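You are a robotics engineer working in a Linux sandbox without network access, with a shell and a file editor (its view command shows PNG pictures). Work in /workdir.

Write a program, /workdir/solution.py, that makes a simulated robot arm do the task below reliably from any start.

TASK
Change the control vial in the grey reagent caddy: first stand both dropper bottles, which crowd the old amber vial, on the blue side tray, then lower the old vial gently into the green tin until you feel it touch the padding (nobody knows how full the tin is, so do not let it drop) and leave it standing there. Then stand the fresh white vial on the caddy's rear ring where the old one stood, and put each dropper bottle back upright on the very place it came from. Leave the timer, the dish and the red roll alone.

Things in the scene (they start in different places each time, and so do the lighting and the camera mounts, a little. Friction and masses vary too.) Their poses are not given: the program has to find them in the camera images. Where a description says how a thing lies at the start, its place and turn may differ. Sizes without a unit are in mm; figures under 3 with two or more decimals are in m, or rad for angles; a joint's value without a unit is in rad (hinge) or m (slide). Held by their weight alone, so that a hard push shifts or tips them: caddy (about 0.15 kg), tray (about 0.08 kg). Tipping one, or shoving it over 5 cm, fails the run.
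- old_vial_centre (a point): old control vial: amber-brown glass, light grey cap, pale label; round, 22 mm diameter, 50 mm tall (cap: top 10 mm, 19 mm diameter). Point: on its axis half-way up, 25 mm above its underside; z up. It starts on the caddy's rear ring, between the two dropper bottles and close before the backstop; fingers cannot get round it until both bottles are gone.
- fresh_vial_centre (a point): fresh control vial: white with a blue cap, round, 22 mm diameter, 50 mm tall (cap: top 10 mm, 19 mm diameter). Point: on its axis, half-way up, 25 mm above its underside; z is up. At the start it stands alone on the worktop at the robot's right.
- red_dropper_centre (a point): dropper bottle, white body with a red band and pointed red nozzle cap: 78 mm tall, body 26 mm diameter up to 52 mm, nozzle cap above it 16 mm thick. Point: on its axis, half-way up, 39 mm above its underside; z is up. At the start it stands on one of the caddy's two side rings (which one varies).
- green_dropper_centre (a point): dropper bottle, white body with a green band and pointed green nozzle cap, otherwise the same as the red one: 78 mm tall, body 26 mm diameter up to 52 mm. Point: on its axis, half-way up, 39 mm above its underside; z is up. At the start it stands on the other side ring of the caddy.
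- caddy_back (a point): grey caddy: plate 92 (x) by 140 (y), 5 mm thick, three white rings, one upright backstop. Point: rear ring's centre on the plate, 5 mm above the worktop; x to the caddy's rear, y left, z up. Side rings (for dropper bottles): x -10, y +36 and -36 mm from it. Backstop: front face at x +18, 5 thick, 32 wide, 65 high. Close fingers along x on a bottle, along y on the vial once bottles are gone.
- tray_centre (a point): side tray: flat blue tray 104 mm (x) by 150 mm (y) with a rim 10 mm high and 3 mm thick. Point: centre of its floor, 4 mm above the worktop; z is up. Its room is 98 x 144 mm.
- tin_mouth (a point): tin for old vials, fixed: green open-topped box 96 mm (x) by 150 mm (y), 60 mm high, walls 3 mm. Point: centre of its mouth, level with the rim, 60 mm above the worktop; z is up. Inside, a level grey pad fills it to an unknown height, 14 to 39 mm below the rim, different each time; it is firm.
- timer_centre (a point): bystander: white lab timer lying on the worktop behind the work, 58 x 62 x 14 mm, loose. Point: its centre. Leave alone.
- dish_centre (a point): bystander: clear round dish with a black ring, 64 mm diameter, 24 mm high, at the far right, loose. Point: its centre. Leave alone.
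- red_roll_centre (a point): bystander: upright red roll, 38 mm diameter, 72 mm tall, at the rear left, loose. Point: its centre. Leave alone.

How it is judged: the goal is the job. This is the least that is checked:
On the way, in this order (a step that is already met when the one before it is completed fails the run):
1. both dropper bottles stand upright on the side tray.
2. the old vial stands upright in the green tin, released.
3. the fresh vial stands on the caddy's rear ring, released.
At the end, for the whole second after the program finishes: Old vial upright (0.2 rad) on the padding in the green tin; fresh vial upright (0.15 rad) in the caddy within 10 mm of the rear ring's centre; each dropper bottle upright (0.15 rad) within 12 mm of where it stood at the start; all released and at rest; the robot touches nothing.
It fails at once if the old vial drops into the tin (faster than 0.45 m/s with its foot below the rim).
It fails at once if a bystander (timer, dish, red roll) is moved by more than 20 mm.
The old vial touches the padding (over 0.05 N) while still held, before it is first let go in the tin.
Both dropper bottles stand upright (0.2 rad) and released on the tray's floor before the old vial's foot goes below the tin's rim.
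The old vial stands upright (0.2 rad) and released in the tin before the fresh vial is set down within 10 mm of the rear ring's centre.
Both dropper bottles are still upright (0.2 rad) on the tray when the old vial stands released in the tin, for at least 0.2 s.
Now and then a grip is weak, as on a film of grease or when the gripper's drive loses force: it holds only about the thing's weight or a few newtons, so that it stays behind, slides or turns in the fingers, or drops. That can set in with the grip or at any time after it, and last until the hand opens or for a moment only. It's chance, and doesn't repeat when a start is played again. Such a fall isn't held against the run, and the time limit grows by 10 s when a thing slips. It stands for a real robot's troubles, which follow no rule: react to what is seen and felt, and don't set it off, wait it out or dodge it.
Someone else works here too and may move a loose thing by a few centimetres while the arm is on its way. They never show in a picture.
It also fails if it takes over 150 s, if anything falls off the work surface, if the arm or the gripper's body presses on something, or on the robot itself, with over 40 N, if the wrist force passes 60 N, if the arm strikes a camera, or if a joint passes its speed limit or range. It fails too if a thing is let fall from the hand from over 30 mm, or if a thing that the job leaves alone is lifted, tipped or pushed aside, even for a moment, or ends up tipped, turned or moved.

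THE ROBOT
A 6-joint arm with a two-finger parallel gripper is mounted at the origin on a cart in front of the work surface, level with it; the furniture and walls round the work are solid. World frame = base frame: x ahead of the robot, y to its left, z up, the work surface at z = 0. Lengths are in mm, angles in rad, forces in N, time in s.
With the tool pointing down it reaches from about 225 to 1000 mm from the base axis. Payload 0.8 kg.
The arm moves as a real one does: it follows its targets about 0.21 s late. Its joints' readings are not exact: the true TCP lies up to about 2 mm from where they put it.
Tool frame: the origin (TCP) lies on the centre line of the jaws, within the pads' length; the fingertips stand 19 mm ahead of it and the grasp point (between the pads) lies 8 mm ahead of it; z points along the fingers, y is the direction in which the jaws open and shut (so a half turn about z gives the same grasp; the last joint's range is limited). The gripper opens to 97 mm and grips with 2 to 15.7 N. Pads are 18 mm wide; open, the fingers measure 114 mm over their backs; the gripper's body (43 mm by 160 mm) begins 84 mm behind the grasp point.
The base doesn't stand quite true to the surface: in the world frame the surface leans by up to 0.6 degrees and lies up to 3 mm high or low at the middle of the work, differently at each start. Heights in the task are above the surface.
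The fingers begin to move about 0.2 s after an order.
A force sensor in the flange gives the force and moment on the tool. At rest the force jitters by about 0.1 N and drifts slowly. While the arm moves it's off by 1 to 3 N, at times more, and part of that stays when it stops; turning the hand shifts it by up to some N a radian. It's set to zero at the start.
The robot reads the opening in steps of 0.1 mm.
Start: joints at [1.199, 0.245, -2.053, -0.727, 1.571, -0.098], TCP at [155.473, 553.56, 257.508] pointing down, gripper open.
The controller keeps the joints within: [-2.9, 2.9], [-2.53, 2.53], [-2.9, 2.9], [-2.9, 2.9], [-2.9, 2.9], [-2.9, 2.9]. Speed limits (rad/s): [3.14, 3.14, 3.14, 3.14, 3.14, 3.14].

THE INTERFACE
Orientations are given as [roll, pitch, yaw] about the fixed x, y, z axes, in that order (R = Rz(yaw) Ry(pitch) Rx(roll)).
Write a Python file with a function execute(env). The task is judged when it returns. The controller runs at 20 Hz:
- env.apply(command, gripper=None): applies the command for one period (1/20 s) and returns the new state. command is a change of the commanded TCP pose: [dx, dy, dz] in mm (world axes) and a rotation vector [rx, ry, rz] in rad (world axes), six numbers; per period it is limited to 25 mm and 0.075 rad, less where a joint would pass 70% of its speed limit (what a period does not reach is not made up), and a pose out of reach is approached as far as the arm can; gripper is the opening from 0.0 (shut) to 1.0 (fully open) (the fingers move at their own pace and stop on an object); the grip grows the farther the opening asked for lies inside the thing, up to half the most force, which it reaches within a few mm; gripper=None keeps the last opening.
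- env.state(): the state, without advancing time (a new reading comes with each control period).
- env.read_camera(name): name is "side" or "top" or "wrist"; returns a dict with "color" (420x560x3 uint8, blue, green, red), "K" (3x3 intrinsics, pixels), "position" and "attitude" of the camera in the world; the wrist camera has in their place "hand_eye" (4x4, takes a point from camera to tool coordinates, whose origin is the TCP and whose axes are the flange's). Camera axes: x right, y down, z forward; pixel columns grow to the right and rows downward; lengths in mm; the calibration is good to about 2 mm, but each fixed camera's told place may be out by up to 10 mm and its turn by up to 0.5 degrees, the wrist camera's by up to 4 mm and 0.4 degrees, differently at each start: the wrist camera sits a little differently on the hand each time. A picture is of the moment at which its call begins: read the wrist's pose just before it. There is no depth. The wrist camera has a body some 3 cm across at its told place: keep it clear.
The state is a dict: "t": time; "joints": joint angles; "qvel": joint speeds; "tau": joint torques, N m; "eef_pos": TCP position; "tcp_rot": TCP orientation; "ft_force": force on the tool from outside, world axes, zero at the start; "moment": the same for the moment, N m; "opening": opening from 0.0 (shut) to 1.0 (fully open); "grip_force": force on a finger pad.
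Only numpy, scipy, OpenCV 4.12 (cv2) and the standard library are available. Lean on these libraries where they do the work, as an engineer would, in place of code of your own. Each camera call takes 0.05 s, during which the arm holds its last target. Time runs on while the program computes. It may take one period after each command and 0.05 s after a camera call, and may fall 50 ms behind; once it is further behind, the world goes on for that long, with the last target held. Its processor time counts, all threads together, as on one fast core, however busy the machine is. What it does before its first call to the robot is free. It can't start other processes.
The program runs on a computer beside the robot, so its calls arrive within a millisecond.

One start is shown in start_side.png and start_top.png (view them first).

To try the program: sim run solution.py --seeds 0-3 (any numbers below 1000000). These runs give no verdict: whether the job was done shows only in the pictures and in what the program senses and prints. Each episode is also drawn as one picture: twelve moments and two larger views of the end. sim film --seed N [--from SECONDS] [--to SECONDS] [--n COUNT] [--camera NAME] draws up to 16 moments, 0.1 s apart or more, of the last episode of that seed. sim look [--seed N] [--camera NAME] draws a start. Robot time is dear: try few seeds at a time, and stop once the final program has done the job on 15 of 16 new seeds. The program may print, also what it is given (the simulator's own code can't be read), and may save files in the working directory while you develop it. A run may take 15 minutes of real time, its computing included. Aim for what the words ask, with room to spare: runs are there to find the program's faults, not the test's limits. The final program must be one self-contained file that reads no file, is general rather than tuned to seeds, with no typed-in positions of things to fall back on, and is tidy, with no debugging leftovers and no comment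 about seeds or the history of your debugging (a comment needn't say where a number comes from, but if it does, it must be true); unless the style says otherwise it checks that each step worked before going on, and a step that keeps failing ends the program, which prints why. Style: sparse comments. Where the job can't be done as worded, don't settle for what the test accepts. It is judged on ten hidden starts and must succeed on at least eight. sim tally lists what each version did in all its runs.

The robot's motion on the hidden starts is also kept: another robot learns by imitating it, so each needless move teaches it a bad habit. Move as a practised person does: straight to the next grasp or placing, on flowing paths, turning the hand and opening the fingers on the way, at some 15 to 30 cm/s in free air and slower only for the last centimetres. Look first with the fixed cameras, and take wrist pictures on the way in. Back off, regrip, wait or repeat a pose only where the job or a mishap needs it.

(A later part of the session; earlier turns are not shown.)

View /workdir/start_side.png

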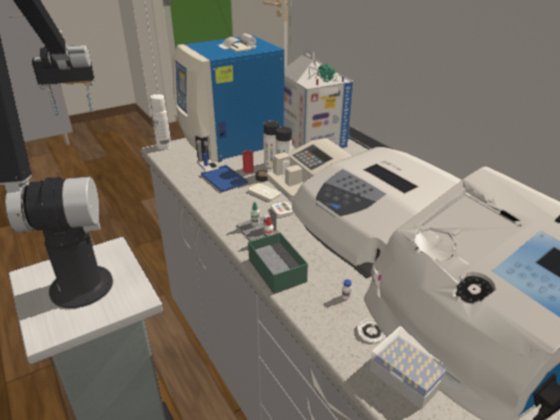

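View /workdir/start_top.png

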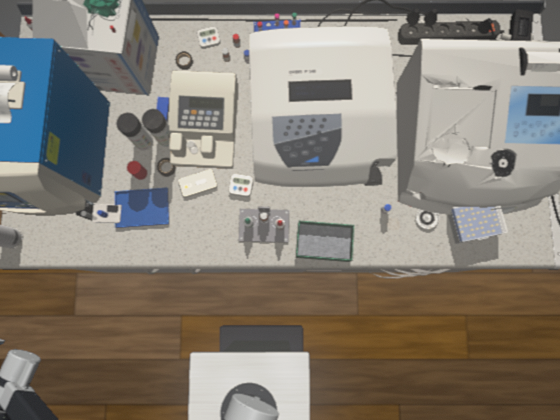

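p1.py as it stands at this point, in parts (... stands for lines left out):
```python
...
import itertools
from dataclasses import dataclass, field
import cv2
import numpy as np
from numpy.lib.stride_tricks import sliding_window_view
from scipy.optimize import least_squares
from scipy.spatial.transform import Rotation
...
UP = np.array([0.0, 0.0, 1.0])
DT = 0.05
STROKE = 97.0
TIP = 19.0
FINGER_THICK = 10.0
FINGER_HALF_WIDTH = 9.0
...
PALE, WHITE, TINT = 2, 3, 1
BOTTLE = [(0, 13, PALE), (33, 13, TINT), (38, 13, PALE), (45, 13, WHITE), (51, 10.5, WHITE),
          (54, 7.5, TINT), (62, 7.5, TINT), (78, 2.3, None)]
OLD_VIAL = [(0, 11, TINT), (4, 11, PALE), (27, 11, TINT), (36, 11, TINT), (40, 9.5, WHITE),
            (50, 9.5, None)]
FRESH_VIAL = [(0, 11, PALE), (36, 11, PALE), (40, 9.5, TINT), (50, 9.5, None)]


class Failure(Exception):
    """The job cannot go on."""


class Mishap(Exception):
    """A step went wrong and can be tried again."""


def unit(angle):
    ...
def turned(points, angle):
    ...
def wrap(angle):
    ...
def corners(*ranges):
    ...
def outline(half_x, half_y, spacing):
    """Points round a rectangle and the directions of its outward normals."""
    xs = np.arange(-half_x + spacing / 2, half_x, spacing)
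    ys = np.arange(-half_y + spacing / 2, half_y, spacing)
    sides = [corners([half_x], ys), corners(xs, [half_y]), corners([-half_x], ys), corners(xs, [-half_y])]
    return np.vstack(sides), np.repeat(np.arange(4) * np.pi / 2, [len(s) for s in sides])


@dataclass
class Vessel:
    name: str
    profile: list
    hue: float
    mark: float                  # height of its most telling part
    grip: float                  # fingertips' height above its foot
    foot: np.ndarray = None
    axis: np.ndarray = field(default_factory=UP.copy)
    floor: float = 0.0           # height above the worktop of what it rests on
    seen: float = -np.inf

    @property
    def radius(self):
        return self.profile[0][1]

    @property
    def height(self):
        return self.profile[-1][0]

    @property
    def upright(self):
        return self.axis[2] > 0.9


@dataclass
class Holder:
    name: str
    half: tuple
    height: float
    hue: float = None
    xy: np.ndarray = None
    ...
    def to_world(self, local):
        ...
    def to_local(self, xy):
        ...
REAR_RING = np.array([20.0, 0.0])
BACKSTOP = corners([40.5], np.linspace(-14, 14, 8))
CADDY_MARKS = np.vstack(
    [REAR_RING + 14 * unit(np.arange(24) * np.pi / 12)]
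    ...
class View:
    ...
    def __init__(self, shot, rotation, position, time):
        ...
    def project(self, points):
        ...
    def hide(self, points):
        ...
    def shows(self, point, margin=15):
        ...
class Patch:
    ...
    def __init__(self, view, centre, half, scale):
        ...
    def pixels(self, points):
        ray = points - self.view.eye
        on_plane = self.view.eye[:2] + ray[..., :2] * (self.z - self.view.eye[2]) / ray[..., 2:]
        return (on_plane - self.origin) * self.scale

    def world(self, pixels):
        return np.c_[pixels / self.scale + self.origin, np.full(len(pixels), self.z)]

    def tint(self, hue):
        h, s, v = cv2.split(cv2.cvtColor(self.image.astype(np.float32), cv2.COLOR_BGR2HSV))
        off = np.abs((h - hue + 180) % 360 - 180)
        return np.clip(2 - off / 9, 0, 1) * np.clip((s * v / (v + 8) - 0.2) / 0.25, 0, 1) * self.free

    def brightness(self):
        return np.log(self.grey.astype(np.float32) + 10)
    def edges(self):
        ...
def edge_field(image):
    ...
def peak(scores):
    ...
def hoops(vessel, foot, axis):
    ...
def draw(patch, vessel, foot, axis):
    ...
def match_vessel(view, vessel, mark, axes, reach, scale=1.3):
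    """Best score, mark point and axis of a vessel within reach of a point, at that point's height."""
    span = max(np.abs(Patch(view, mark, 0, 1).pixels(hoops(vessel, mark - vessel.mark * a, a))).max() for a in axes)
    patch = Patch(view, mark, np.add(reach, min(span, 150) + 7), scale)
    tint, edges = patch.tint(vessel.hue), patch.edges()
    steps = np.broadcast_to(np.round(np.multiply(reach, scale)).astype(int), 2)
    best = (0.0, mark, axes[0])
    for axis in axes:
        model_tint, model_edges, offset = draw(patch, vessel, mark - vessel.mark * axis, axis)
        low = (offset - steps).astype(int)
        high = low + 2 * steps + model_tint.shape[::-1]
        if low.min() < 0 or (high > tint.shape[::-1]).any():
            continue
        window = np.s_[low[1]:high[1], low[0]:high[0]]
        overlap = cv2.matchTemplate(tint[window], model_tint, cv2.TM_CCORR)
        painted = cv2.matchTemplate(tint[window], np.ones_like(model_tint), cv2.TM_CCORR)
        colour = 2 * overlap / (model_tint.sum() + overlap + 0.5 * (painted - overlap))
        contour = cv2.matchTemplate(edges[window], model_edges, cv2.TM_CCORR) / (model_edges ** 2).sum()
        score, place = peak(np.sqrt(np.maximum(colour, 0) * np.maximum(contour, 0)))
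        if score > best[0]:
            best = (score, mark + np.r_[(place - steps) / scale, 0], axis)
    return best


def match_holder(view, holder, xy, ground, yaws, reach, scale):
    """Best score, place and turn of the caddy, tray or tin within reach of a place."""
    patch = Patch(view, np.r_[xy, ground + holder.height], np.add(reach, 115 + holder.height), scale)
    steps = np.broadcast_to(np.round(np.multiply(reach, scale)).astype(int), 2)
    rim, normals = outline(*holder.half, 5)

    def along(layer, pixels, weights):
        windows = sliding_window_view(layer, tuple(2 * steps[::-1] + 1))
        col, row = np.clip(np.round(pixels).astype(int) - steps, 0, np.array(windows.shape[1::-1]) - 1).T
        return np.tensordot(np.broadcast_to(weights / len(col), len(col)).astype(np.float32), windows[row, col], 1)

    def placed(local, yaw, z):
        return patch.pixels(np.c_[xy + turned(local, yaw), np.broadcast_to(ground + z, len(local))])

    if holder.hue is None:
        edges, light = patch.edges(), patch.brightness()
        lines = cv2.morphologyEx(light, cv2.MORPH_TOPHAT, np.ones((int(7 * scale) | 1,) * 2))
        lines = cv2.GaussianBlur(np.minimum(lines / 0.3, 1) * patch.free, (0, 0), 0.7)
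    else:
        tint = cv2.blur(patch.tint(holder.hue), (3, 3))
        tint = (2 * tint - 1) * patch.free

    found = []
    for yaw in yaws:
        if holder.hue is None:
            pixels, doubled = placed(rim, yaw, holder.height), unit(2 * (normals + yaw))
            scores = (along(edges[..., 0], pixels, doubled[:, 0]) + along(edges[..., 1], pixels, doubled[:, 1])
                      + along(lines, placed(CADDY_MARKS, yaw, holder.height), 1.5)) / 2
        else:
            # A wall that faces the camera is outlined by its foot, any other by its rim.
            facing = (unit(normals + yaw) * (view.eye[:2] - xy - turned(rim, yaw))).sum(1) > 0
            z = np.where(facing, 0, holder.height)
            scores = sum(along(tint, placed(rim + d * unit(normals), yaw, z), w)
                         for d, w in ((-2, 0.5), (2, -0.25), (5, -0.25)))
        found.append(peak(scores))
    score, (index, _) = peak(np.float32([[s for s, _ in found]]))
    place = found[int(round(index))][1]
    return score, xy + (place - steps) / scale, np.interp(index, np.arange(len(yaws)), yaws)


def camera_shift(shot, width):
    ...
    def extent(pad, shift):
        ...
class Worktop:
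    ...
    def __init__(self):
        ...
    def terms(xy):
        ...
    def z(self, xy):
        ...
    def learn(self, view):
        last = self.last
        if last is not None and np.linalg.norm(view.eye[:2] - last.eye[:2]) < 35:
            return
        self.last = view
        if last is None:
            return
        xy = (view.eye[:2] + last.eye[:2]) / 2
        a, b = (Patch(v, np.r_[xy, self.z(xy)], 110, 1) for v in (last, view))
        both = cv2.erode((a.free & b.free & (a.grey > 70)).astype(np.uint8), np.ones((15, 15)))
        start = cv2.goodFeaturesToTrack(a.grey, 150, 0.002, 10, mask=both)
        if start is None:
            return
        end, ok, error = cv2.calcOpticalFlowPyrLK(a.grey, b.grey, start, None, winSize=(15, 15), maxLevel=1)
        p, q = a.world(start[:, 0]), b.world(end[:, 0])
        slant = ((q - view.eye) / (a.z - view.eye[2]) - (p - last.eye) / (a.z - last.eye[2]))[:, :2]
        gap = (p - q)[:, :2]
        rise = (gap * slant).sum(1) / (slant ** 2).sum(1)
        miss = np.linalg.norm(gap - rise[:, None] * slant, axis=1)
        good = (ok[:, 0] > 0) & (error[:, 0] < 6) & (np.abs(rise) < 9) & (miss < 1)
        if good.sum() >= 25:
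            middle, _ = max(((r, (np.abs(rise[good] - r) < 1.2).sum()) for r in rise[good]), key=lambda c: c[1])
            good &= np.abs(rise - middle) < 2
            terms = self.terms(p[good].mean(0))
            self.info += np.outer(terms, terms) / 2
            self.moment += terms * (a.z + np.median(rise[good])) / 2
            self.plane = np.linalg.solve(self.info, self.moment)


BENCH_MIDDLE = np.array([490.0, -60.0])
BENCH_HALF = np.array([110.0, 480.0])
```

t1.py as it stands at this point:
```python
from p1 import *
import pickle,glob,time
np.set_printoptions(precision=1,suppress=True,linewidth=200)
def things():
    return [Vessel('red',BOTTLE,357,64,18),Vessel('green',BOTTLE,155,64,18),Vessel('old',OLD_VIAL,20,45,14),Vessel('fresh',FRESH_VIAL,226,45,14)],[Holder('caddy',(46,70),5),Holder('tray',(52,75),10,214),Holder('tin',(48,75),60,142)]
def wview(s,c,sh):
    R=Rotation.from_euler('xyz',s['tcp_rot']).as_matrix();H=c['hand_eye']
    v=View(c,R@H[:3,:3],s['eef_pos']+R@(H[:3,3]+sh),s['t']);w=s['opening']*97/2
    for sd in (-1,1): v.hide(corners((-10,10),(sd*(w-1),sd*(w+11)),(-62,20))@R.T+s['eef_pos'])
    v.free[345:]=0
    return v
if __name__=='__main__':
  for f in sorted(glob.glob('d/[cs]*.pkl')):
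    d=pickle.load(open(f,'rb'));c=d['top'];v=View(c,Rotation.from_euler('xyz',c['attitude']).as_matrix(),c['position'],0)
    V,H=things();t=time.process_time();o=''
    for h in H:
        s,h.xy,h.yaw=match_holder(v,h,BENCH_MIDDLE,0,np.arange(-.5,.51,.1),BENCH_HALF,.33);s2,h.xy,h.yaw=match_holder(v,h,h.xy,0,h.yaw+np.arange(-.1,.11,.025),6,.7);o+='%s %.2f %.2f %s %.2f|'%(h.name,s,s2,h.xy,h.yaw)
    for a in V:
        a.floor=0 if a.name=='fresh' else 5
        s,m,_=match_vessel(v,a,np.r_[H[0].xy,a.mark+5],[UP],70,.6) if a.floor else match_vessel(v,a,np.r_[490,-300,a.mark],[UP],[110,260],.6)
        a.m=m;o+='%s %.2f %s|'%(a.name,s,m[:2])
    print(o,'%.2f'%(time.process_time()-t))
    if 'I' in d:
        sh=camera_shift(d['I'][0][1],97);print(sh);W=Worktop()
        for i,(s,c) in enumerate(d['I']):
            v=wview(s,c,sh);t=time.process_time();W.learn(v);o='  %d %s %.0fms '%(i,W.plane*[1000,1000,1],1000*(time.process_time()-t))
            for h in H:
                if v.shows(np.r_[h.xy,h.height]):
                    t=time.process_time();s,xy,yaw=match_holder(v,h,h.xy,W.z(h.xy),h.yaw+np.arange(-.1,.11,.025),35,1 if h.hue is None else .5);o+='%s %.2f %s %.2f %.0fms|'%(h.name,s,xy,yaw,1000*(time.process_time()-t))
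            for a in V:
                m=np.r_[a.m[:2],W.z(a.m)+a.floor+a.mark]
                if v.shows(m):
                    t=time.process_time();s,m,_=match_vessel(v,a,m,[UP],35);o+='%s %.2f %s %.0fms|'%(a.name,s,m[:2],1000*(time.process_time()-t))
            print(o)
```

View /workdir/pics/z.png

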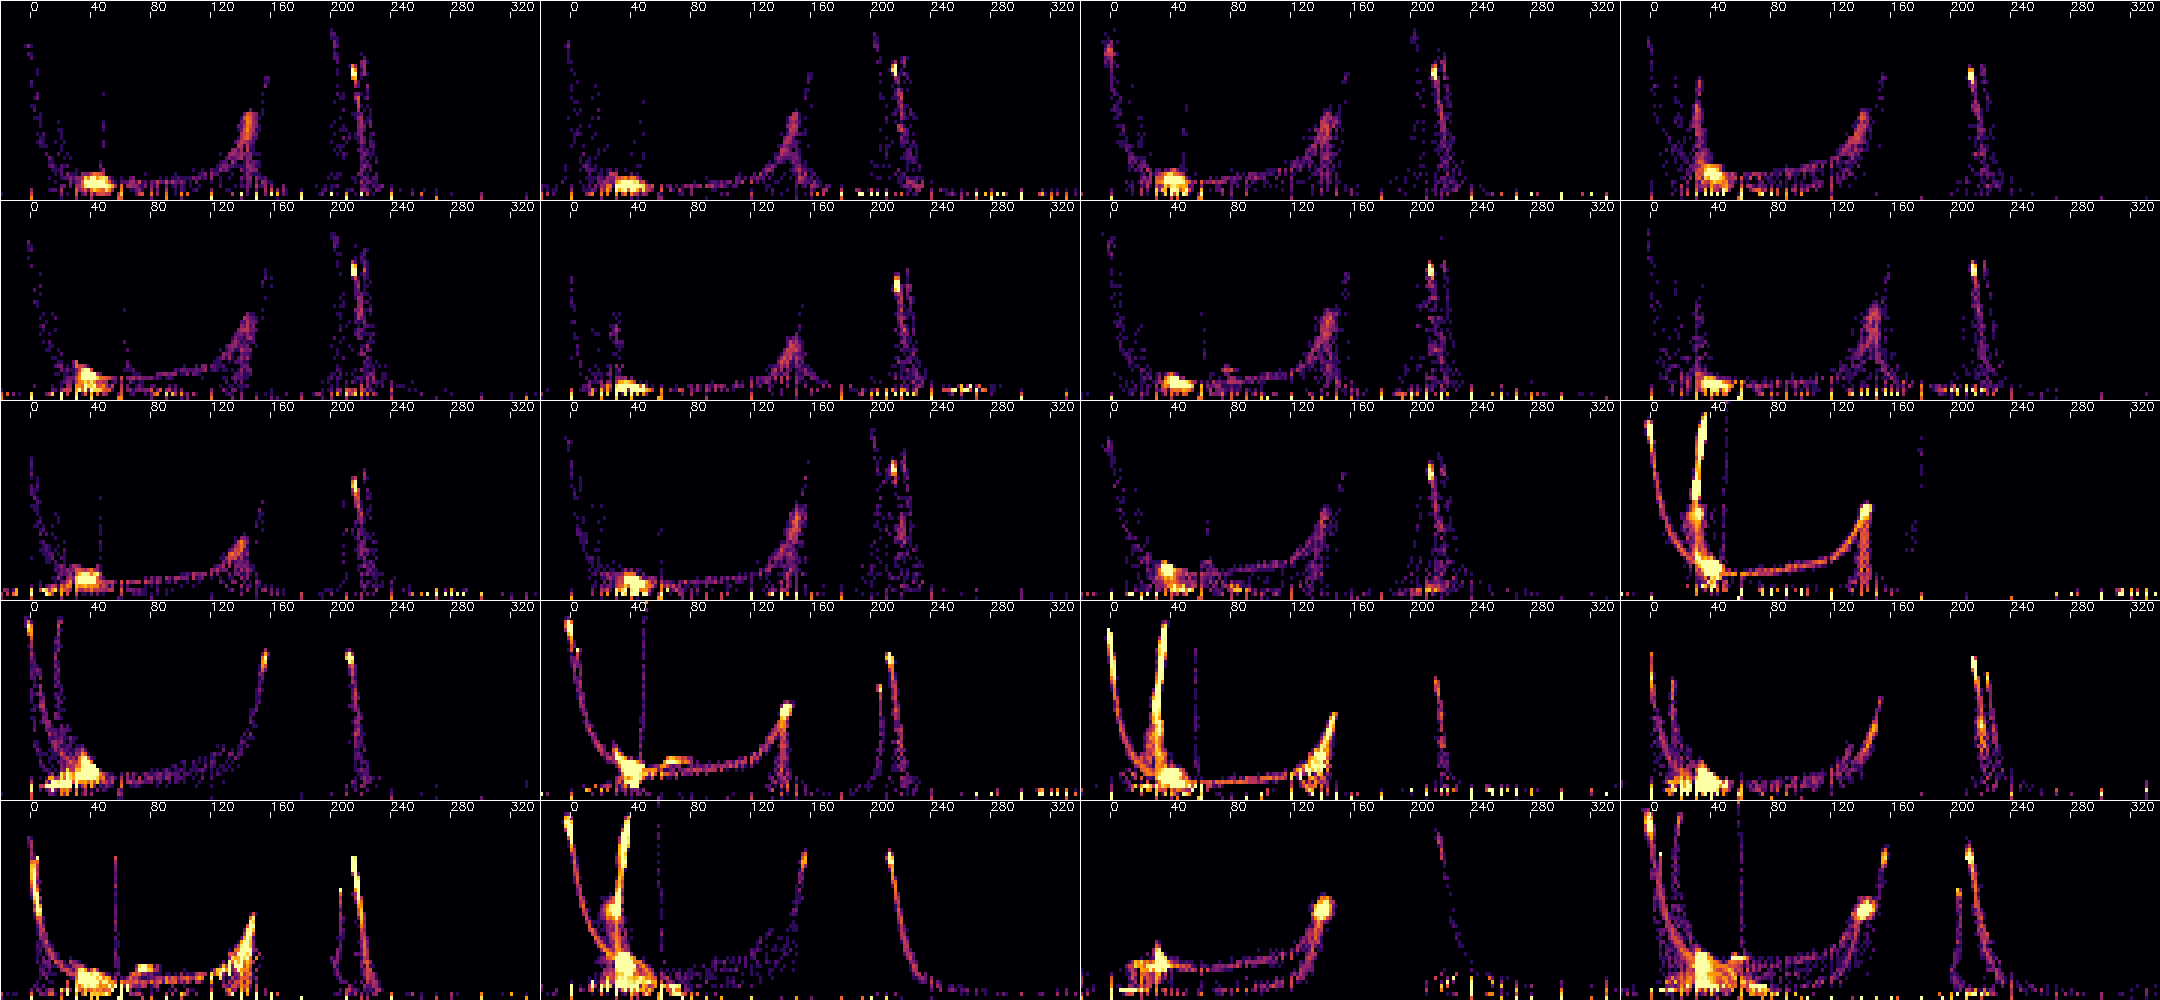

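```bash
cd /workdir; python3 - <<'E'
s=open('p1.py').read()
s=s.replace('''    def tint(self, hue):
''','''    def tint(self, colour):
        hue, tolerance, dull, vivid = colour
''').replace("np.clip(2 - off / 9, 0, 1) * np.clip((s * v / (v + 8) - 0.2) / 0.25, 0, 1)","np.clip(2 - off / tolerance, 0, 1) * np.clip((s * v / (v + 5) - dull) / (vivid - dull), 0, 1)")
s=s.replace("hue: float","colour: tuple").replace("vessel.hue","vessel.colour").replace("holder.hue","holder.colour")
s=s.replace('''

class Failure''','''
# Colours: hue and its tolerance in degrees, then the saturations that count not at all and in full.
RED, AMBER = (0, 6, 0.25, 0.55), (17, 5, 0.25, 0.5)
NOZZLE_GREEN, TIN_GREEN = (153, 10, 0.2, 0.5), (140, 16, 0.1, 0.25)
CAP_BLUE, TRAY_BLUE = (223, 8, 0.25, 0.55), (215, 8, 0.2, 0.45)


class Failure''',1)
a=s.index("        both = cv2.erode");b=s.index("        end, ok, error")
s=s[:a]+'''        box = np.ones((15, 15), np.uint8)
        plain = a.free & b.free & (cv2.cvtColor(a.image, cv2.COLOR_BGR2HSV)[..., 1] < 75) & (a.grey > 70)
        plain &= cv2.morphologyEx(cv2.medianBlur(a.grey, 5), cv2.MORPH_GRADIENT, box[:3, :3]) < 16
        start = cv2.goodFeaturesToTrack(a.grey, 150, 0.05, 8, mask=cv2.erode(plain.astype(np.uint8), box))
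        if start is None:
            return
'''+s[b:]
s=s.replace("110, 1) for v","130, 1) for v").replace("good.sum() >= 25","good.sum() >= 15")
open('p1.py','w').write(s)
s=open('t1.py').read()
for a,b in (('357','RED'),('155','NOZZLE_GREEN'),('VIAL,20','VIAL,AMBER'),('226','CAP_BLUE'),('214','TRAY_BLUE'),('142','TIN_GREEN'),('h.hue','h.colour')): s=s.replace(a,b)
s=s.replace("    for h in H:\n        s,h.xy","    for h in H[::-1]:\n        s,h.xy").replace("    for a in V:\n        a.floor","        v.hide(np.c_[h.to_world(corners((-h.half[0],h.half[0]),(-h.half[1],h.half[1]))*1.05),[h.height]*4]) if h.colour else 0\n    for a in V:\n        a.floor").replace("%.0fms|","%.0f|")
open('t1.py','w').write(s)
E
OMP_NUM_THREADS=1 python3 t1.py
```

```text
tin 0.45 0.53 [498.7 284.1] 0.14|tray 0.50 0.68 [487.3  83.8] -0.31|caddy 0.59 0.61 [ 466.2 -204.5] -0.29|red 0.55 [ 486.7 -173.7]|green 0.54 [ 457.  -242.6]|old 0.22 [ 462.6 -200.8]|fresh 0.70 [ 537.3 -330. ]| 0.16
tin 0.36 0.44 [ 511.3 -169.5] -0.19|tray 0.54 0.62 [473.   36.8] 0.01|caddy 0.30 0.31 [483.  234.3] 0.04|red 0.60 [472.  212.5]|green 0.56 [494.1 276.1]|old 0.42 [501.6 237. ]|fresh 0.64 [ 429.6 -467.7]| 0.12
tin 0.28 0.51 [494.8 276.1] -0.27|tray 0.45 0.55 [ 516.3 -162. ] -0.21|caddy 0.42 0.46 [490.1 100.7] -0.25|red 0.48 [477.2 137.8]|green 0.40 [466.1  73.1]|old 0.31 [509.3  93.5]|fresh 0.58 [ 456.5 -435.5]| 0.12
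tin 0.42 0.47 [ 506.6 -217.4] -0.05|tray 0.50 0.51 [443.7  23. ] 0.02|caddy 0.47 0.52 [449.  300.8] 0.27|red 0.61 [429.2 338.4]|green 0.44 [457.1 267.4]|old 0.48 [468.7 306.5]|fresh 0.61 [ 458.7 -418.6]| 0.14
tin 0.30 0.47 [461.9 102.1] -0.30|tray 0.43 0.50 [464.7 286. ] -0.17|caddy 0.39 0.41 [440.5 -70.5] -0.13|red 0.60 [428.  -94.5]|green 0.53 [455.5 -36. ]|old 0.29 [460.8 -73.5]|fresh 0.68 [ 533.9 -247.6]| 0.11
tin 0.27 0.37 [479.6  96.8] -0.10|tray 0.40 0.45 [524.1 315.6] 0.21|caddy 0.36 0.34 [498.6 -98.6] -0.08|red 0.51 [497.5 -64.9]|green 0.34 [ 492.6 -128.8]|old 0.13 [515.  -99.3]|fresh 0.66 [ 521.6 -372.6]| 0.12
tin 0.41 0.55 [476.5 225. ] -0.20|tray 0.50 0.52 [ 465.  -185.2] -0.03|caddy 0.47 0.51 [455.3   6.4] -0.26|red 0.59 [440.  -29.4]|green 0.53 [474.   37.4]|old 0.15 [475.1   1.3]|fresh 0.73 [ 459.  -342.9]| 0.14
tin 0.42 0.42 [473.8 279.1] 0.20|tray 0.47 0.61 [463.1 -44.8] -0.12|caddy 0.47 0.49 [ 516.3 -296.1] -0.16|red 0.58 [ 529.6 -254.8]|green 0.53 [ 502.5 -326.7]|old 0.42 [ 498.2 -278.3]|fresh 0.68 [ 417.5 -334.8]| 0.15
tin 0.32 0.35 [467.4 248. ] 0.20|tray 0.45 0.52 [454.  -38.3] -0.10|caddy 0.42 0.38 [ 478.3 -254. ] -0.22|red 0.56 [ 473.1 -289.8]|green 0.41 [ 499.2 -219.4]|old 0.29 [ 498.2 -258.7]|fresh 0.58 [ 411.3 -447.1]| 0.14
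[ 3.4  2.7 -2.3]
  0 [0. 0. 0.] 0ms tin 0.29 [465.6 239.8] 0.19 7|
  1 [0. 0. 0.] 4ms tin 0.45 [464.9 239.9] 0.21 6|
  2 [0. 0. 0.] 4ms tin 0.38 [463.4 240.3] 0.20 6|
  3 [0. 0. 0.] 4ms 
  4 [0. 0. 0.] 5ms tin 0.65 [463.4 243. ] 0.20 6|
  5 [0. 0. 0.] 0ms tin 0.69 [463.3 243.2] 0.20 6|
  6 [0. 0. 0.] 0ms tin 0.70 [463.5 243. ] 0.20 5|
  7 [0.5 1.6 2.1] 6ms tin 0.76 [463.6 243.2] 0.20 6|
  8 [0.5 1.6 2.1] 5ms tray 0.29 [454.4 -47.6] -0.10 6|tin 0.42 [463.8 243.2] 0.20 6|
  9 [0.4 1.  2.7] 6ms tray 0.55 [454.7 -45.1] -0.09 5|
  10 [0.4 1.  2.7] 4ms caddy 0.31 [ 478.  -262.1] -0.22 11|tray 0.70 [454.4 -44.5] -0.11 5|
  11 [0.4 1.  2.7] 5ms caddy 0.53 [ 478.2 -261.8] -0.22 11|red 0.69 [ 473. -296.] 6|green 0.51 [ 500.3 -225.6] 5|
  12 [0.5 0.5 2.9] 5ms caddy 0.72 [ 478.9 -260.8] -0.22 12|red 0.76 [ 473.3 -296.1] 6|green 0.80 [ 500.6 -226. ] 5|old 0.71 [ 498.9 -265. ] 5|
  13 [0.5 0.5 2.9] 5ms caddy 0.85 [ 479.2 -260.3] -0.22 13|red 0.70 [ 473.4 -295.9] 5|green 0.79 [ 500.7 -226.3] 5|old 0.73 [ 499.  -264.6] 4|
  14 [-0.  -0.3  3.2] 6ms caddy 0.85 [ 479.7 -260. ] -0.22 13|red 0.74 [ 474.  -296.2] 5|green 0.70 [ 500.7 -225.6] 5|old 0.69 [ 499.1 -264.1] 5|fresh 0.66 [ 410.5 -452.1] 5|
  15 [-0.  -0.3  3.2] 0ms caddy 0.84 [ 479.7 -260.1] -0.22 11|red 0.74 [ 474.  -296.2] 5|green 0.75 [ 500.8 -225.8] 5|old 0.69 [ 499.2 -264.2] 4|fresh 0.67 [ 410.9 -451.5] 5|
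  16 [-0.1  0.5  3. ] 5ms caddy 0.87 [ 479.6 -260.1] -0.22 11|tray 0.48 [455. -41.] -0.11 5|red 0.74 [ 473.6 -295.9] 5|green 0.73 [ 500.5 -225.8] 4|old 0.70 [ 499.  -264.4] 4|fresh 0.67 [ 410.5 -451.4] 5|
  17 [-0.1  0.5  3. ] 4ms caddy 0.77 [ 479.2 -259.9] -0.22 11|tray 0.61 [454.2 -43.3] -0.11 5|red 0.72 [ 473.3 -295.6] 6|green 0.67 [ 499.8 -225.3] 5|old 0.72 [ 498.5 -264.5] 5|
  18 [-0.1  0.5  3.1] 5ms caddy 0.62 [ 478.6 -260.6] -0.22 12|tray 0.59 [453.8 -43.8] -0.11 6|green 0.68 [ 500.2 -224.3] 8|old 0.42 [ 497.9 -264.3] 7|
  19 [-0.1  0.5  3. ] 7ms tray 0.65 [453.8 -43.6] -0.10 7|
  20 [-0.1  0.9  3.2] 7ms tray 0.61 [453.8 -43.9] -0.11 7|tin 0.61 [464.  245.6] 0.19 7|
  21 [-0.1  1.4  3.3] 7ms tray 0.41 [453.9 -45.8] -0.10 7|tin 0.59 [463.9 243.5] 0.20 6|
  22 [-0.1  1.4  3.3] 0ms tin 0.67 [463.6 243.8] 0.20 7|
  23 [-0.1  1.4  3.3] 0ms tin 0.61 [463.8 243.8] 0.20 6|
tin 0.36 0.55 [500.3 258.1] -0.26|tray 0.52 0.53 [497.1  70.4] 0.03|caddy 0.27 0.28 [ 498.1 -184. ] 0.09|red 0.58 [ 493.7 -221. ]|green 0.49 [ 500.4 -144.6]|old 0.26 [ 514.9 -179.8]|fresh 0.71 [ 451.9 -394.8]| 0.14
[ 1.1 -1.6  0.9]
  0 [0. 0. 0.] 0ms 
  1 [0. 0. 0.] 4ms tin 0.20 [488.3 254.8] -0.19 7|
  2 [ 0.1 -0.8 -0.5] 4ms tin 0.23 [490.  255.9] -0.27 6|
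  3 [ 0.1 -0.8 -0.5] 5ms tin 0.30 [491.  255.7] -0.27 7|
  4 [ 0.1 -0.8 -0.5] 5ms tray 0.27 [485.9  61.4] -0.00 6|tin 0.39 [493.3 256.3] -0.26 6|
  5 [ 0.1 -0.8 -0.5] 0ms tin 0.46 [492.  257.1] -0.27 6|
  6 [ 0.1 -0.8 -0.5] 0ms tin 0.46 [491.7 257.1] -0.27 7|
  7 [ 0.1 -0.8 -0.5] 5ms tin 0.55 [491.  255.8] -0.26 6|
  8 [ 0.1 -0.8 -0.5] 5ms tray 0.59 [467.5  52.6] 0.01 6|
  9 [ 0.4 -1.1 -0.3] 4ms tray 0.65 [467.8  53. ] 0.01 6|
  10 [ 0.4 -1.1 -0.3] 5ms 
  11 [ 0.5 -2.7  0.6] 5ms caddy 0.59 [ 484.7 -187.5] 0.09 12|green 0.51 [ 492.  -150.3] 5|old 0.56 [ 505.7 -185.8] 5|
  12 [ 0.5 -3.7  1. ] 6ms caddy 0.63 [ 485.  -187.3] 0.09 13|red 0.67 [ 485.2 -227.2] 5|green 0.54 [ 492.5 -150.1] 5|old 0.49 [ 505.9 -184.8] 4|
  13 [ 0.5 -3.7  1. ] 5ms caddy 0.60 [ 486.1 -187. ] 0.09 13|red 0.71 [ 485.9 -227.5] 5|old 0.57 [ 506.7 -184.4] 5|
  14 [ 1.  -2.8  0.7] 6ms caddy 0.71 [ 486.3 -187.4] 0.09 13|red 0.70 [ 486.1 -227. ] 6|green 0.42 [ 493.5 -150.3] 7|old 0.58 [ 506.6 -183.9] 6|fresh 0.76 [ 441.7 -401.4] 6|
  15 [ 1.  -2.8  0.7] 0ms caddy 0.72 [ 486.  -187.2] 0.09 12|red 0.70 [ 486.  -226.7] 5|green 0.45 [ 493.1 -150.1] 6|old 0.59 [ 506.3 -183.5] 5|fresh 0.76 [ 442.  -401.2] 5|
  16 [ 1.7 -0.9  0. ] 5ms caddy 0.67 [ 485.5 -186.4] 0.09 12|red 0.74 [ 485.3 -226.5] 5|green 0.45 [ 492.5 -148.4] 6|old 0.56 [ 505.7 -183.6] 5|fresh 0.77 [ 441.3 -402.1] 5|
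  17 [ 1.7 -1.2  0.2] 6ms caddy 0.69 [ 485.2 -186.2] 0.09 12|red 0.75 [ 484.7 -227.2] 5|green 0.59 [ 492.3 -148.7] 4|old 0.65 [ 505.1 -183.9] 5|
  18 [ 1.7 -1.2  0.2] 6ms caddy 0.68 [ 484.5 -186.2] 0.09 12|tray 0.58 [468.8  55.8] 0.01 6|red 0.71 [ 484.2 -226.9] 7|green 0.59 [ 491.8 -149.2] 5|old 0.61 [ 504.7 -185.1] 5|
  19 [ 1.9 -1.1  0.3] 6ms caddy 0.49 [ 483.9 -187.7] 0.09 12|tray 0.58 [468.   54.6] 0.01 6|
  20 [ 2.1 -1.   0.4] 6ms tray 0.65 [467.7  54.6] 0.01 6|tin 0.37 [494.3 262.4] -0.26 6|
  21 [ 2.7 -0.5  0.5] 6ms tray 0.67 [467.6  53.8] 0.02 7|tin 0.47 [491.6 257.2] -0.27 6|
  22 [ 2.7 -0.5  0.5] 0ms tray 0.56 [467.5  53. ] 0.01 6|tin 0.51 [492.1 256.6] -0.26 7|
  23 [ 2.7 -0.5  0.5] 0ms tray 0.56 [467.5  53.1] 0.01 6|tin 0.54 [492.2 256.7] -0.27 7|
tin 0.27 0.42 [ 451.1 -118.1] -0.25|tray 0.38 0.46 [531.1 314.7] -0.17|caddy 0.29 0.31 [464.9 136. ] 0.03|red 0.65 [472.2  95.9]|green 0.59 [460.1 164.2]|old 0.37 [448.6 121.8]|fresh 0.70 [ 437.2 -408.8]| 0.16
[2.1 1.5 0.4]
  0 [0. 0. 0.] 0ms 
  1 [0. 0. 0.] 4ms tray 0.42 [533.5 311.9] -0.18 6|
  2 [0. 0. 0.] 4ms tray 0.49 [533.  312.5] -0.16 6|
  3 [-0.2  2.   1.5] 5ms caddy 0.25 [465.5 140.1] 0.02 12|tray 0.49 [531.7 313.7] -0.16 7|green 0.65 [459.5 166.9] 7|
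  4 [-0.2  2.   1.5] 5ms caddy 0.61 [465.9 139.6] 0.03 13|tray 0.54 [531.7 314.4] -0.16 6|green 0.68 [459.7 167.6] 7|old 0.67 [447.7 123.9] 7|
  5 [-0.2  2.   1.5] 0ms caddy 0.52 [465.9 139.8] 0.03 12|tray 0.55 [540.6 327.8] -0.15 5|green 0.61 [459.6 167.9] 6|old 0.63 [447.5 124.1] 5|
  6 [-0.2  2.   1.5] 0ms caddy 0.54 [465.9 140. ] 0.03 10|tray 0.56 [540.6 327.6] -0.16 5|green 0.63 [459.7 167.9] 5|old 0.63 [447.7 124.1] 5|
  7 [-0.2  2.   1.5] 4ms caddy 0.60 [466.4 139.1] 0.03 11|tray 0.43 [541.2 327.5] -0.16 5|red 0.50 [472.   98.4] 6|green 0.69 [460.  166.8] 5|old 0.68 [448.1 123.9] 5|
  8 [-0.2  2.   1.5] 4ms caddy 0.68 [467.  138.6] 0.03 11|red 0.79 [472.8  97.9] 5|green 0.67 [461.1 166.8] 4|old 0.70 [448.9 124.1] 4|
  9 [-0.3  2.4  1.3] 4ms caddy 0.47 [467.7 137.8] 0.03 11|tin 0.25 [ 452.4 -118.5] -0.26 6|red 0.75 [473.7  97.6] 4|old 0.74 [449.7 124.1] 4|
  10 [-0.3  2.4  1.3] 5ms tin 0.45 [ 452.9 -116.9] -0.27 6|
  11 [0.2 0.8 2. ] 5ms tin 0.52 [ 454.7 -114.9] -0.27 6|
  12 [0.2 0.8 2. ] 5ms 
  13 [0.2 0.8 2. ] 5ms 
  14 [0.1 0.3 2.2] 6ms tin 0.38 [ 454.  -115.6] -0.23 6|fresh 0.79 [ 435.3 -407.5] 5|
  15 [0.1 0.3 2.2] 0ms tin 0.39 [ 454.3 -114.8] -0.24 6|fresh 0.79 [ 435.4 -407. ] 5|
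  16 [0.4 3.2 1.2] 6ms tin 0.43 [ 451.3 -123.9] -0.27 6|fresh 0.82 [ 434.3 -408.2] 6|
  17 [0.4 3.2 1.2] 5ms 
  18 [0.5 3.2 1.3] 5ms caddy 0.54 [468.1 140. ] 0.03 11|tin 0.60 [ 451.9 -114.4] -0.25 6|red 0.78 [474.4  98.5] 7|old 0.40 [449.3 126.1] 6|
  19 [0.7 3.2 1.4] 5ms caddy 0.64 [467.3 139.5] 0.03 11|tin 0.55 [ 451.2 -117.5] -0.25 6|red 0.70 [473.1  99.3] 5|green 0.73 [461.7 167.2] 6|old 0.49 [448.2 126. ] 5|
  20 [0.7 3.2 1.4] 5ms caddy 0.74 [466.6 139.9] 0.03 13|tray 0.42 [542.2 328.6] -0.16 6|red 0.74 [472.2  99.7] 6|green 0.66 [460.2 168.2] 6|old 0.57 [447.4 125.7] 5|
  21 [0.7 3.2 1.4] 5ms caddy 0.80 [465.9 139.9] 0.03 13|tray 0.51 [540.6 327.8] -0.16 5|red 0.74 [471.7  99.6] 5|green 0.62 [459.7 168.2] 4|old 0.64 [446.7 125. ] 4|
  22 [0.7 3.2 1.4] 0ms caddy 0.75 [465.4 139.4] 0.03 12|tray 0.52 [540.  326.7] -0.15 6|red 0.82 [471.4  99.1] 7|green 0.71 [459.4 168. ] 6|old 0.66 [446.5 124.4] 5|
  23 [0.7 3.2 1.4] 0ms caddy 0.73 [465.4 139.3] 0.03 12|tray 0.52 [540.  326.7] -0.15 5|red 0.82 [471.3  99.1] 6|green 0.49 [459.6 167.9] 5|old 0.66 [446.5 124.4] 5|
```

```bash
cd /workdir; cat > p2.py <<'E'


# ---------------------------------------------------------------- motion

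SPEED, CLIMB, TURN, RAMP = 270.0, 190.0, 1.0, 0.45
ROUNDING = 22.0
LAG = 0.21


def attitude(pose):
    """A pose is x, y, z, yaw and a pitch about the jaws' axis; at zero pitch the tool points down."""
    return Rotation.from_euler("ZXY", [pose[3], np.pi, pose[4]])


def pose_of(xy=(0, 0), z=0, yaw=0, pitch=0):
    return np.array([*xy, z, yaw, pitch], float)


@dataclass
class Stroke:
    """A smooth change of pose. The arm follows the sum of overlapping strokes."""
    change: np.ndarray
    start: float
    duration: float
    ramp: float = RAMP

    @property
    def end(self):
        return self.start + self.duration

    def share(self, t):
        ramp = min(self.ramp, self.duration / 2)
        u = np.array([t - self.start, t - self.end + ramp]) / ramp
        c = np.clip(u, 0, 1)
        run = (c ** 3 - c ** 4 / 2 + np.maximum(u - 1, 0)) * ramp
        return (run[0] - run[1]) / (self.duration - ramp)


def duration_of(change):
    cruise = max(np.hypot(*change[:2]) / SPEED, abs(change[2]) / CLIMB, np.hypot(*change[3:]) / TURN)
    return cruise + RAMP if cruise > RAMP else max(2 * np.sqrt(cruise * RAMP), 0.3)


class Arm:
    def __init__(self, env):
        self.env, self.state = env, env.state()
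        self.sent = np.array(self.state["eef_pos"], float)
        self.sent_turn = Rotation.from_euler("xyz", self.state["tcp_rot"])
        self.rest = np.r_[self.sent, self.state["tcp_rot"][2], 0]
        self.strokes = []
        self.jaws = self.width

    @property
    def time(self):
        return self.state["t"]

    @property
    def width(self):
        return self.state["opening"] * STROKE

    @property
    def position(self):
        return np.asarray(self.state["eef_pos"])

    @property
    def rotation(self):
        return Rotation.from_euler("xyz", self.state["tcp_rot"]).as_matrix()

    @property
    def goal(self):
        return self.rest + sum(s.change for s in self.strokes)

    @property
    def arrival(self):
        return max([s.end for s in self.strokes], default=self.time)

    def planned(self, t):
        return self.rest + sum(s.change * s.share(t) for s in self.strokes)

    def add(self, change, start=0.0, duration=None, ramp=RAMP):
        self.strokes.append(Stroke(change, max(start, self.time), duration or duration_of(change), ramp))
        return self.strokes[-1]

    def halt(self, coast=0.15):
        """Drop the plan and brake smoothly."""
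        here = self.planned(self.time)
        speed = (self.planned(self.time + DT) - here) / DT
        self.rest, self.strokes = here, []
        if coast:
            brake = Stroke(speed * 2 * coast, self.time - 2 * coast, 4 * coast)
            self.rest, self.strokes = here - brake.change / 2, [brake]

    def step(self, lead=0.0):
        pose = self.planned(self.env.state()["t"] + DT + lead)
        shift, turn = pose[:3] - self.sent, (attitude(pose) * self.sent_turn.inv()).as_rotvec()
        swing = (self.sent[0] * shift[1] - self.sent[1] * shift[0]) / (self.sent[:2] @ self.sent[:2])
        excess = max(1, np.linalg.norm(shift) / 24, np.linalg.norm(turn) / 0.074, abs(turn[2] - swing) / 0.1)
        shift, turn = shift / excess, turn / excess
        self.state = self.env.apply(np.r_[shift, turn], self.jaws / STROKE)
        self.sent, self.sent_turn = self.sent + shift, Rotation.from_rotvec(turn) * self.sent_turn
        self.rest = self.rest + sum(s.change for s in self.strokes if s.end <= self.time)
        self.strokes = [s for s in self.strokes if s.end > self.time]


# ---------------------------------------------------------------- the job

# Room taken by the bench's fixed machines: lowest and highest corner.
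MACHINES = np.array([[[598, -380, 0], [1100, 0, 130]],
                     [[520, -1100, 0], [1100, -410, 260]],
                     [[505, 420, 0], [1000, 750, 420]],
                     [[490, 350, 0], [555, 420, 25]]], float)
# Points on the gripper's body and the wrist camera, in the tool frame.
HAND = np.vstack([corners((-22, 22), (-80, -40, 0, 40, 80), [-76]), corners([92], (-3, 27), [-120])])


def machine_clearance(points):
    outside = np.maximum(MACHINES[:, 0] - points[..., None, :], points[..., None, :] - MACHINES[:, 1])
    return outside.max(-1).min((-1, -2))


class Job:
    def __init__(self, env):
        self.env, self.arm, self.worktop = env, Arm(env), Worktop()
        self.caddy = Holder("caddy", (46, 70), 5)
        self.tray = Holder("tray", (52, 75), 10, TRAY_BLUE)
        self.tin = Holder("tin", (48, 75), 60, TIN_GREEN)
        self.red = Vessel("red bottle", BOTTLE, RED, 64, 18)
        self.green = Vessel("green bottle", BOTTLE, NOZZLE_GREEN, 64, 18)
        self.old = Vessel("old vial", OLD_VIAL, AMBER, 45, 14)
        self.fresh = Vessel("fresh vial", FRESH_VIAL, CAP_BLUE, 45, 14)
        self.vessels = [self.red, self.green, self.old, self.fresh]
        self.held = None
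        self.shift = np.zeros(3)
        self.last_look = -np.inf

    # -------- seeing

    def fixed_view(self, name):
        shot = self.env.read_camera(name)
        return View(shot, Rotation.from_euler("xyz", shot["attitude"]).as_matrix(), shot["position"], self.arm.time)

    def wrist_view(self):
        arm = self.arm
        arm.state = self.env.state()
        R, p, shot = arm.rotation, arm.position, self.env.read_camera("wrist")
        eye = shot["hand_eye"]
        view = View(shot, R @ eye[:3, :3], p + R @ (eye[:3, 3] + self.shift), arm.time)
        for side in (-1, 1):
            view.hide(corners((-10, 10), side * (arm.width / 2 + np.array([0, 11])), (-60, TIP)) @ R.T + p)
            view.hide(corners((-20, 20), side * (arm.width / 2 + np.array([0, 50])), (-70, -50)) @ R.T + p)
        view.hide(corners((-22, 22), (-80, 80), (-85, -74)) @ R.T + p)
        self.last_look = arm.time
        return view

    def survey(self):
        view = self.fixed_view("top")
        self.shift = camera_shift(self.env.read_camera("wrist"), self.arm.width)

        def holder_near(holder, xy, reach):
            _, xy, yaw = match_holder(view, holder, xy, 0, np.linspace(-0.6, 0.6, 13), reach, 0.33)
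            score, holder.xy, holder.yaw = match_holder(view, holder, xy, 0, yaw + np.linspace(-0.1, 0.1, 7), 6, 0.7)
            if score < 0.15:
                raise Failure(f"the top camera does not show the {holder.name}")

        def vessel_near(vessel, xy, reach, support, least):
            vessel.support, vessel.floor = support, support.height if support else 0
            score, mark, _ = match_vessel(view, vessel, np.r_[xy, vessel.floor + vessel.mark], [UP], reach, 0.6)
            if score < least:
                raise Failure(f"the top camera does not show the {vessel.name}")
            vessel.foot = mark - vessel.mark * UP

        for holder in (self.tin, self.tray):
            holder_near(holder, BENCH_MIDDLE, BENCH_HALF)
            rim = holder.to_world(corners((-1.06, 1.06), (-1.04, 1.04)) * holder.half)
            view.hide(np.vstack([np.c_[rim, np.full(4, z)] for z in (0, holder.height)]))
        vessel_near(self.green, BENCH_MIDDLE, BENCH_HALF, self.caddy, 0.2)
        holder_near(self.caddy, self.green.foot[:2], 70)
        vessel_near(self.red, self.caddy.xy, (50, 70), self.caddy, 0.2)
        vessel_near(self.old, self.caddy.xy, (40, 50), self.caddy, 0)
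        vessel_near(self.fresh, BENCH_MIDDLE - [0, BENCH_HALF[1] / 2], BENCH_HALF / [1, 2], None, 0.3)
        self.arm.state = self.env.state()

    def track_holder(self, view, holder):
        ground = self.worktop.z(holder.xy)
        if not view.shows(np.r_[holder.xy, ground + holder.height], 30) and holder.seen < 0:
            return
        if view.project(np.r_[holder.xy, ground]).min() < 0 or np.linalg.norm(view.eye[:2] - holder.xy) > 220:
            return
        plate = holder is self.caddy
        score, xy, yaw = match_holder(view, holder, holder.xy, ground, holder.yaw + np.linspace(-0.12, 0.12, 7), 42,
                                      1.0 if plate else 0.5)
        jumped = np.linalg.norm(xy - holder.xy) > 4
        if score < (0.42 if plate else 0.35 if jumped else 0.3):
            return
        if jumped:
            for vessel in self.vessels:
                if vessel.support is holder and (holder.seen > 0 or vessel.seen < 0):
                    vessel.foot[:2] = xy + turned(holder.to_local(vessel.foot[:2]), yaw)
        weight = 1 if jumped or holder.seen < 0 else 0.5
        holder.xy, holder.yaw = holder.xy + weight * (xy - holder.xy), holder.yaw + weight * (yaw - holder.yaw)
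        holder.seen = view.time

    def track_vessel(self, view, vessel):
        base = self.worktop.z(vessel.foot) + vessel.floor
        mark = np.r_[vessel.foot[:2], base + vessel.mark]
        if not view.shows(mark) or np.linalg.norm(view.eye[:2] - mark[:2]) > 200:
            return
        score, found, _ = match_vessel(view, vessel, mark, [UP], 45)
        jumped = np.linalg.norm(found - mark) > 4
        if score > (0.5 if jumped and vessel.seen > 0 else 0.42):
            weight = 1 if jumped or vessel.seen < 0 else 0.6
            vessel.foot = mark + weight * (found - mark) - vessel.mark * UP
            vessel.seen = view.time

    def look(self, things):
        view = self.wrist_view()
        if self.held:
            self.check_in_hand(view)
        self.worktop.learn(view)
        for thing in things:
            if isinstance(thing, Holder):
                self.track_holder(view, thing)
            elif thing is not self.held:
                self.track_vessel(view, thing)

    def check_in_hand(self, view):
        pass

    def standing_on(self, holder):
        return [v for v in self.vessels if holder and v.support is holder]

    # -------- planning

    def obstacles(self, ignore=()):
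        """Rows of x, y, radius and top height."""
        rows = [np.r_[v.foot[:2], v.radius, v.floor + v.height] for v in self.vessels
                if v not in ignore and v is not self.held]
        rows += [np.r_[p, 3, 70] for p in self.caddy.to_world(BACKSTOP)]
        for holder in (self.tin, self.tray):
            rows += [np.r_[p, 1, holder.height] for p in holder.to_world(outline(*holder.half, 6)[0])]
        return np.array(rows)

    def headroom(self, a, b):
        """Height that the lowest point of the hand or its load needs between two places."""
        rows = self.obstacles()
        way = b[:2] - a[:2]
        along = np.clip((rows[:, :2] - a[:2]) @ way / (way @ way + 1e-6), 0, 1)
        near = np.linalg.norm(rows[:, :2] - a[:2] - along[:, None] * way, axis=1) - rows[:, 2] < 45
        return max(self.worktop.z(a), self.worktop.z(b)) + rows[near, 3].max(initial=24) + 8

    def finger_plan(self, vessel, xy, z, usual):
        """Room, yaw and opening that let the fingers down round a vessel, with little turning."""
        rows = self.obstacles([vessel])
        rows = rows[(rows[:, 3] > z - TIP - self.worktop.z(xy) - 3) & (np.hypot(*(rows[:, :2] - xy).T) < 90)]
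        azimuth = np.arctan2(xy[1], xy[0])
        yaws = usual + np.arange(-80, 81) * 0.05
        yaws = yaws[np.abs(yaws - azimuth) < 2.6]
        gaps = np.array([3, 4, 5, 6, 7, 8])
        across = np.abs(unit(yaws) @ (rows[:, :2] - xy).T) - FINGER_HALF_WIDTH
        along = np.abs(unit(yaws + np.pi / 2) @ (rows[:, :2] - xy).T) - vessel.radius - FINGER_THICK
        clear = np.hypot(np.maximum(across, 0), np.maximum(along - gaps[:, None, None], 0)) - rows[:, 2]
        room = np.minimum(clear.min(-1, initial=99), gaps[:, None])
        turns = Rotation.from_euler("ZX", np.c_[yaws, np.full(len(yaws), np.pi)]).as_matrix()
        machines = machine_clearance(HAND @ turns.transpose(0, 2, 1) + np.r_[xy, z])
        merit = room - 1.3 * np.abs(yaws - usual) - 0.3 * np.maximum(12 - machines, 0)
        g, y = np.unravel_index(merit.argmax(), merit.shape)
        return room[g, y], yaws[y], 2 * (vessel.radius + gaps[g])

    # -------- moving

    def advance(self, watch=None):
        """One period of motion, with a wrist picture every few periods if there is something to watch."""
        arm = self.arm
        due = watch is not None and arm.time - self.last_look > 0.19
        arm.step(DT / 2 if due else 0)
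        if self.held and arm.width < 2 * self.held.radius - 2:
            raise Mishap(f"the {self.held.name} slid out of the fingers")
        if due:
            self.look(watch)
        return due

    def travel(self, aim, watch, hang, proof):
        """Rise, cross and come down on a goal that the wrist pictures keep correcting."""
        arm = self.arm
        goal = aim()
        level = max(self.headroom(arm.goal, goal) + hang, goal[2])
        apex = level + ROUNDING
        crossing = (goal - arm.goal) * [1, 1, 0, 1, 1]
        if arm.goal[2] < apex:
            arm.add(pose_of(z=apex - arm.goal[2]))
        else:
            crossing[2] = apex - arm.goal[2]
        start = next(t for t in arm.time + DT * np.arange(99) if arm.planned(t + 0.1)[2] >= level)
        aligned = arm.add(crossing, start).end
        while arm.time < aligned - 0.4 or arm.time - proof.seen > 0.6:
            if arm.time > aligned + 0.8:
                raise Mishap(f"the {proof.name} is not to be seen")
            if self.advance(watch):
                change = (aim() - arm.goal) * [1, 1, 0, 1, 1]
                if np.abs(change[:2]).max() > 0.3 or abs(change[3]) > 0.01:
                    aligned = max(aligned, arm.add(change, duration=max(duration_of(change), aligned - arm.time)).end
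                                  if np.abs(change / [4, 4, 1, 0.1, 1]).max() > 1 else arm.add(change).start)
        descent = arm.add(pose_of(z=aim()[2] - arm.goal[2]))
        while arm.time < descent.end - 0.3:
            if self.advance(watch if arm.time < descent.end - 0.5 else None):
                change = (aim() - arm.goal) * [1, 1, 1, 0, 0]
                if np.abs(change).max() > 6:
                    arm.halt()
                    return False
                arm.add(change)
        return True

    def pick(self, vessel):
        arm = self.arm

        def aim():
            z = self.worktop.z(vessel.foot) + vessel.floor + vessel.grip + TIP
            _, yaw, opening = self.finger_plan(vessel, vessel.foot[:2], z, arm.goal[3])
            if arm.position[2] > z + vessel.height - vessel.grip or opening < arm.jaws:
                arm.jaws = opening
            return pose_of(vessel.foot[:2], z, yaw)

        watch = [vessel.support] + self.standing_on(vessel.support) if vessel.support else [vessel]
        while not self.travel(aim, watch, TIP, vessel):
            pass
        while arm.strokes:
            self.advance()
        arm.jaws = 0
        start = arm.time
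        while arm.time < start + 1.0 and not (arm.time > start + 0.3 and arm.state["grip_force"] > 6):
            self.advance()
        if abs(arm.width - 2 * vessel.radius) > 2.5:
            raise Mishap(f"the fingers missed the {vessel.name}")
        self.hang = arm.position[2] - self.worktop.z(vessel.foot) - vessel.floor
        self.held, vessel.support = vessel, None

    def place(self, vessel, holder, spot, highest, lowest):
        arm = self.arm
        plan = {}

        def aim():
            xy = holder.to_world(spot)
            z = self.worktop.z(xy) + highest + self.hang
            _, yaw, plan["opening"] = self.finger_plan(vessel, xy, z, arm.goal[3])
            return pose_of(xy, z + 9, yaw)

        while not self.travel(aim, [holder] + self.standing_on(holder), self.hang, holder):
            pass
        depth = 9 + highest - lowest + 7
        creep = arm.add(pose_of(z=-depth), duration=depth / 18 + 0.2, ramp=0.2)
        forces = []
        while True:
            self.advance()
            forces.append(arm.state["ft_force"][2])
            if len(forces) > 10 and forces[-1] - np.median(forces[-8:-2]) > 1.8:
                break
            if arm.time > creep.end + LAG:
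                raise Mishap(f"the {vessel.name} touched nothing")
        arm.halt(0)
        arm.rest[2] = arm.position[2] + 0.2
        self.held, arm.jaws = None, plan["opening"]
        vessel.foot = arm.position - self.hang * UP
        vessel.support, vessel.floor = holder, vessel.foot[2] - self.worktop.z(vessel.foot)
        start = arm.time
        while arm.time < start + 0.25:
            self.advance()
        arm.add(pose_of(z=self.headroom(arm.goal, arm.goal) + TIP + ROUNDING - arm.goal[2]))
        while arm.time < start + 0.6:
            self.advance()
        self.look([vessel])
        print(f"{arm.time:.1f} placed {vessel.name} floor {vessel.floor:.1f} seen {vessel.seen:.1f} local {holder.to_local(vessel.foot[:2]) - spot}")

    def run(self):
        self.survey()
        caddy, tray = self.caddy, self.tray
        bottles = sorted((self.red, self.green),
                         key=lambda b: -self.finger_plan(b, b.foot[:2], 42, self.arm.goal[3])[0] - b.foot[1] / 100)
        homes = {}
        far = np.sign(tray.xy[1] - caddy.xy[1])
        for bottle, side in zip(bottles, (far, -far)):
            self.pick(bottle)
            homes[bottle.name] = caddy.to_local(bottle.foot[:2])
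            offset = -18 if machine_clearance(np.r_[tray.to_world([0, 28]), 10][None]) < 40 else 0
            self.place(bottle, tray, np.array([0, 28 * side + offset]), 4, 4)
        self.pick(self.old)
        self.place(self.old, self.tin, np.zeros(2), 46, 21)
        self.pick(self.fresh)
        self.place(self.fresh, caddy, REAR_RING, 5, 5)
        for bottle in bottles[::-1]:
            self.pick(bottle)
            self.place(bottle, caddy, homes[bottle.name], 5, 5)
        while self.arm.strokes:
            self.advance()


def execute(env):
    try:
        Job(env).run()
    except (Failure, Mishap) as reason:
        print(f"Stopped: {reason}")
E
cat > rec.py <<'E'

import pickle, time, traceback
np.set_printoptions(precision=1,suppress=True,linewidth=200)
class Rec:
    def __init__(s,e): s.e=e;s.L=[];s.I=[]
    def state(s): return s.e.state()
    def apply(s,c,g=None):
        st=s.e.apply(c,g);s.L.append((st,np.array(c),g));return st
    def read_camera(s,n):
        st=s.e.state();c=s.e.read_camera(n);s.I.append((st,c,n));return c
_ex=execute
LOG=[]
_mv,_mh=match_vessel,match_holder
def match_vessel(view,v,*a,**k):
    r=_mv(view,v,*a,**k);LOG.append((view.time,v.name,r));return r
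def match_holder(view,v,*a,**k):
    r=_mh(view,v,*a,**k);LOG.append((view.time,v.name,r));return r
def execute(env):
    r=Rec(env)
    try:_ex(r)
    except Exception: print(traceback.format_exc())
    tag='%d'%(int(time.time()*1000)%10**8);print('tag',tag)
    for st,c,n in r.I: c['color']=cv2.imencode('.jpg',c['color'],[cv2.IMWRITE_JPEG_QUALITY,97,cv2.IMWRITE_JPEG_SAMPLING_FACTOR,cv2.IMWRITE_JPEG_SAMPLING_FACTOR_444])[1]
    pickle.dump(dict(L=r.L,I=r.I,LOG=LOG),open('/workdir/d/r%s.pkl'%tag,'wb'))
E
python3 - <<'E'
s=open('/workdir/p1.py').read()
s=s.replace("@dataclass\nclass Vessel","@dataclass(eq=False)\nclass Vessel").replace("@dataclass\nclass Holder","@dataclass(eq=False)\nclass Holder").replace("    floor: float = 0.0 ","    support: object = None\n    floor: float = 0.0 ")
open('/workdir/p1.py','w').write(s)
E
cat p1.py p2.py > solution.py; cat solution.py rec.py > dev.py; time sim run dev.py --seeds 0-1
```

```text
seed 0: ran (31.1 s, 0.1 s of it while the program computed)
  peaks (forces smoothed over 0.04 s; joint_speed as a share of its limit): {'wrist_N': 14.82, 'joint_speed': 0.34}
  printed:
    8.7 placed red bottle floor 3.9 seen 8.7 local [0.9 0.6]
    15.6 placed green bottle floor 4.3 seen 15.6 local [0.8 0.5]
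    24.1 placed old vial floor 21.2 seen 24.1 local [ 0.4 -0.6]
    Stopped: the fresh vial slid out of the fingers
    tag 28067489
seed 1: ran (27.5 s, 0.15 s of it while the program computed)
  peaks (forces smoothed over 0.04 s; joint_speed as a share of its limit): {'wrist_N': 14.33, 'joint_speed': 0.5}
  printed:
    7.2 placed red bottle floor 4.4 seen 7.2 local [0.9 0.1]
    13.7 placed green bottle floor 4.4 seen 13.7 local [ 0.7 -0.2]
    21.5 placed old vial floor 35.9 seen 21.5 local [2.4 0.2]
    Stopped: the fresh vial slid out of the fingers
    tag 28059860
seed 0 drawn, picture: /workdir/pics/film_13_0.png
seed 1 drawn, picture: /workdir/pics/film_13_1.png
2 run

real	1m4.762s
user	0m0.038s
sys	0m0.008s
```

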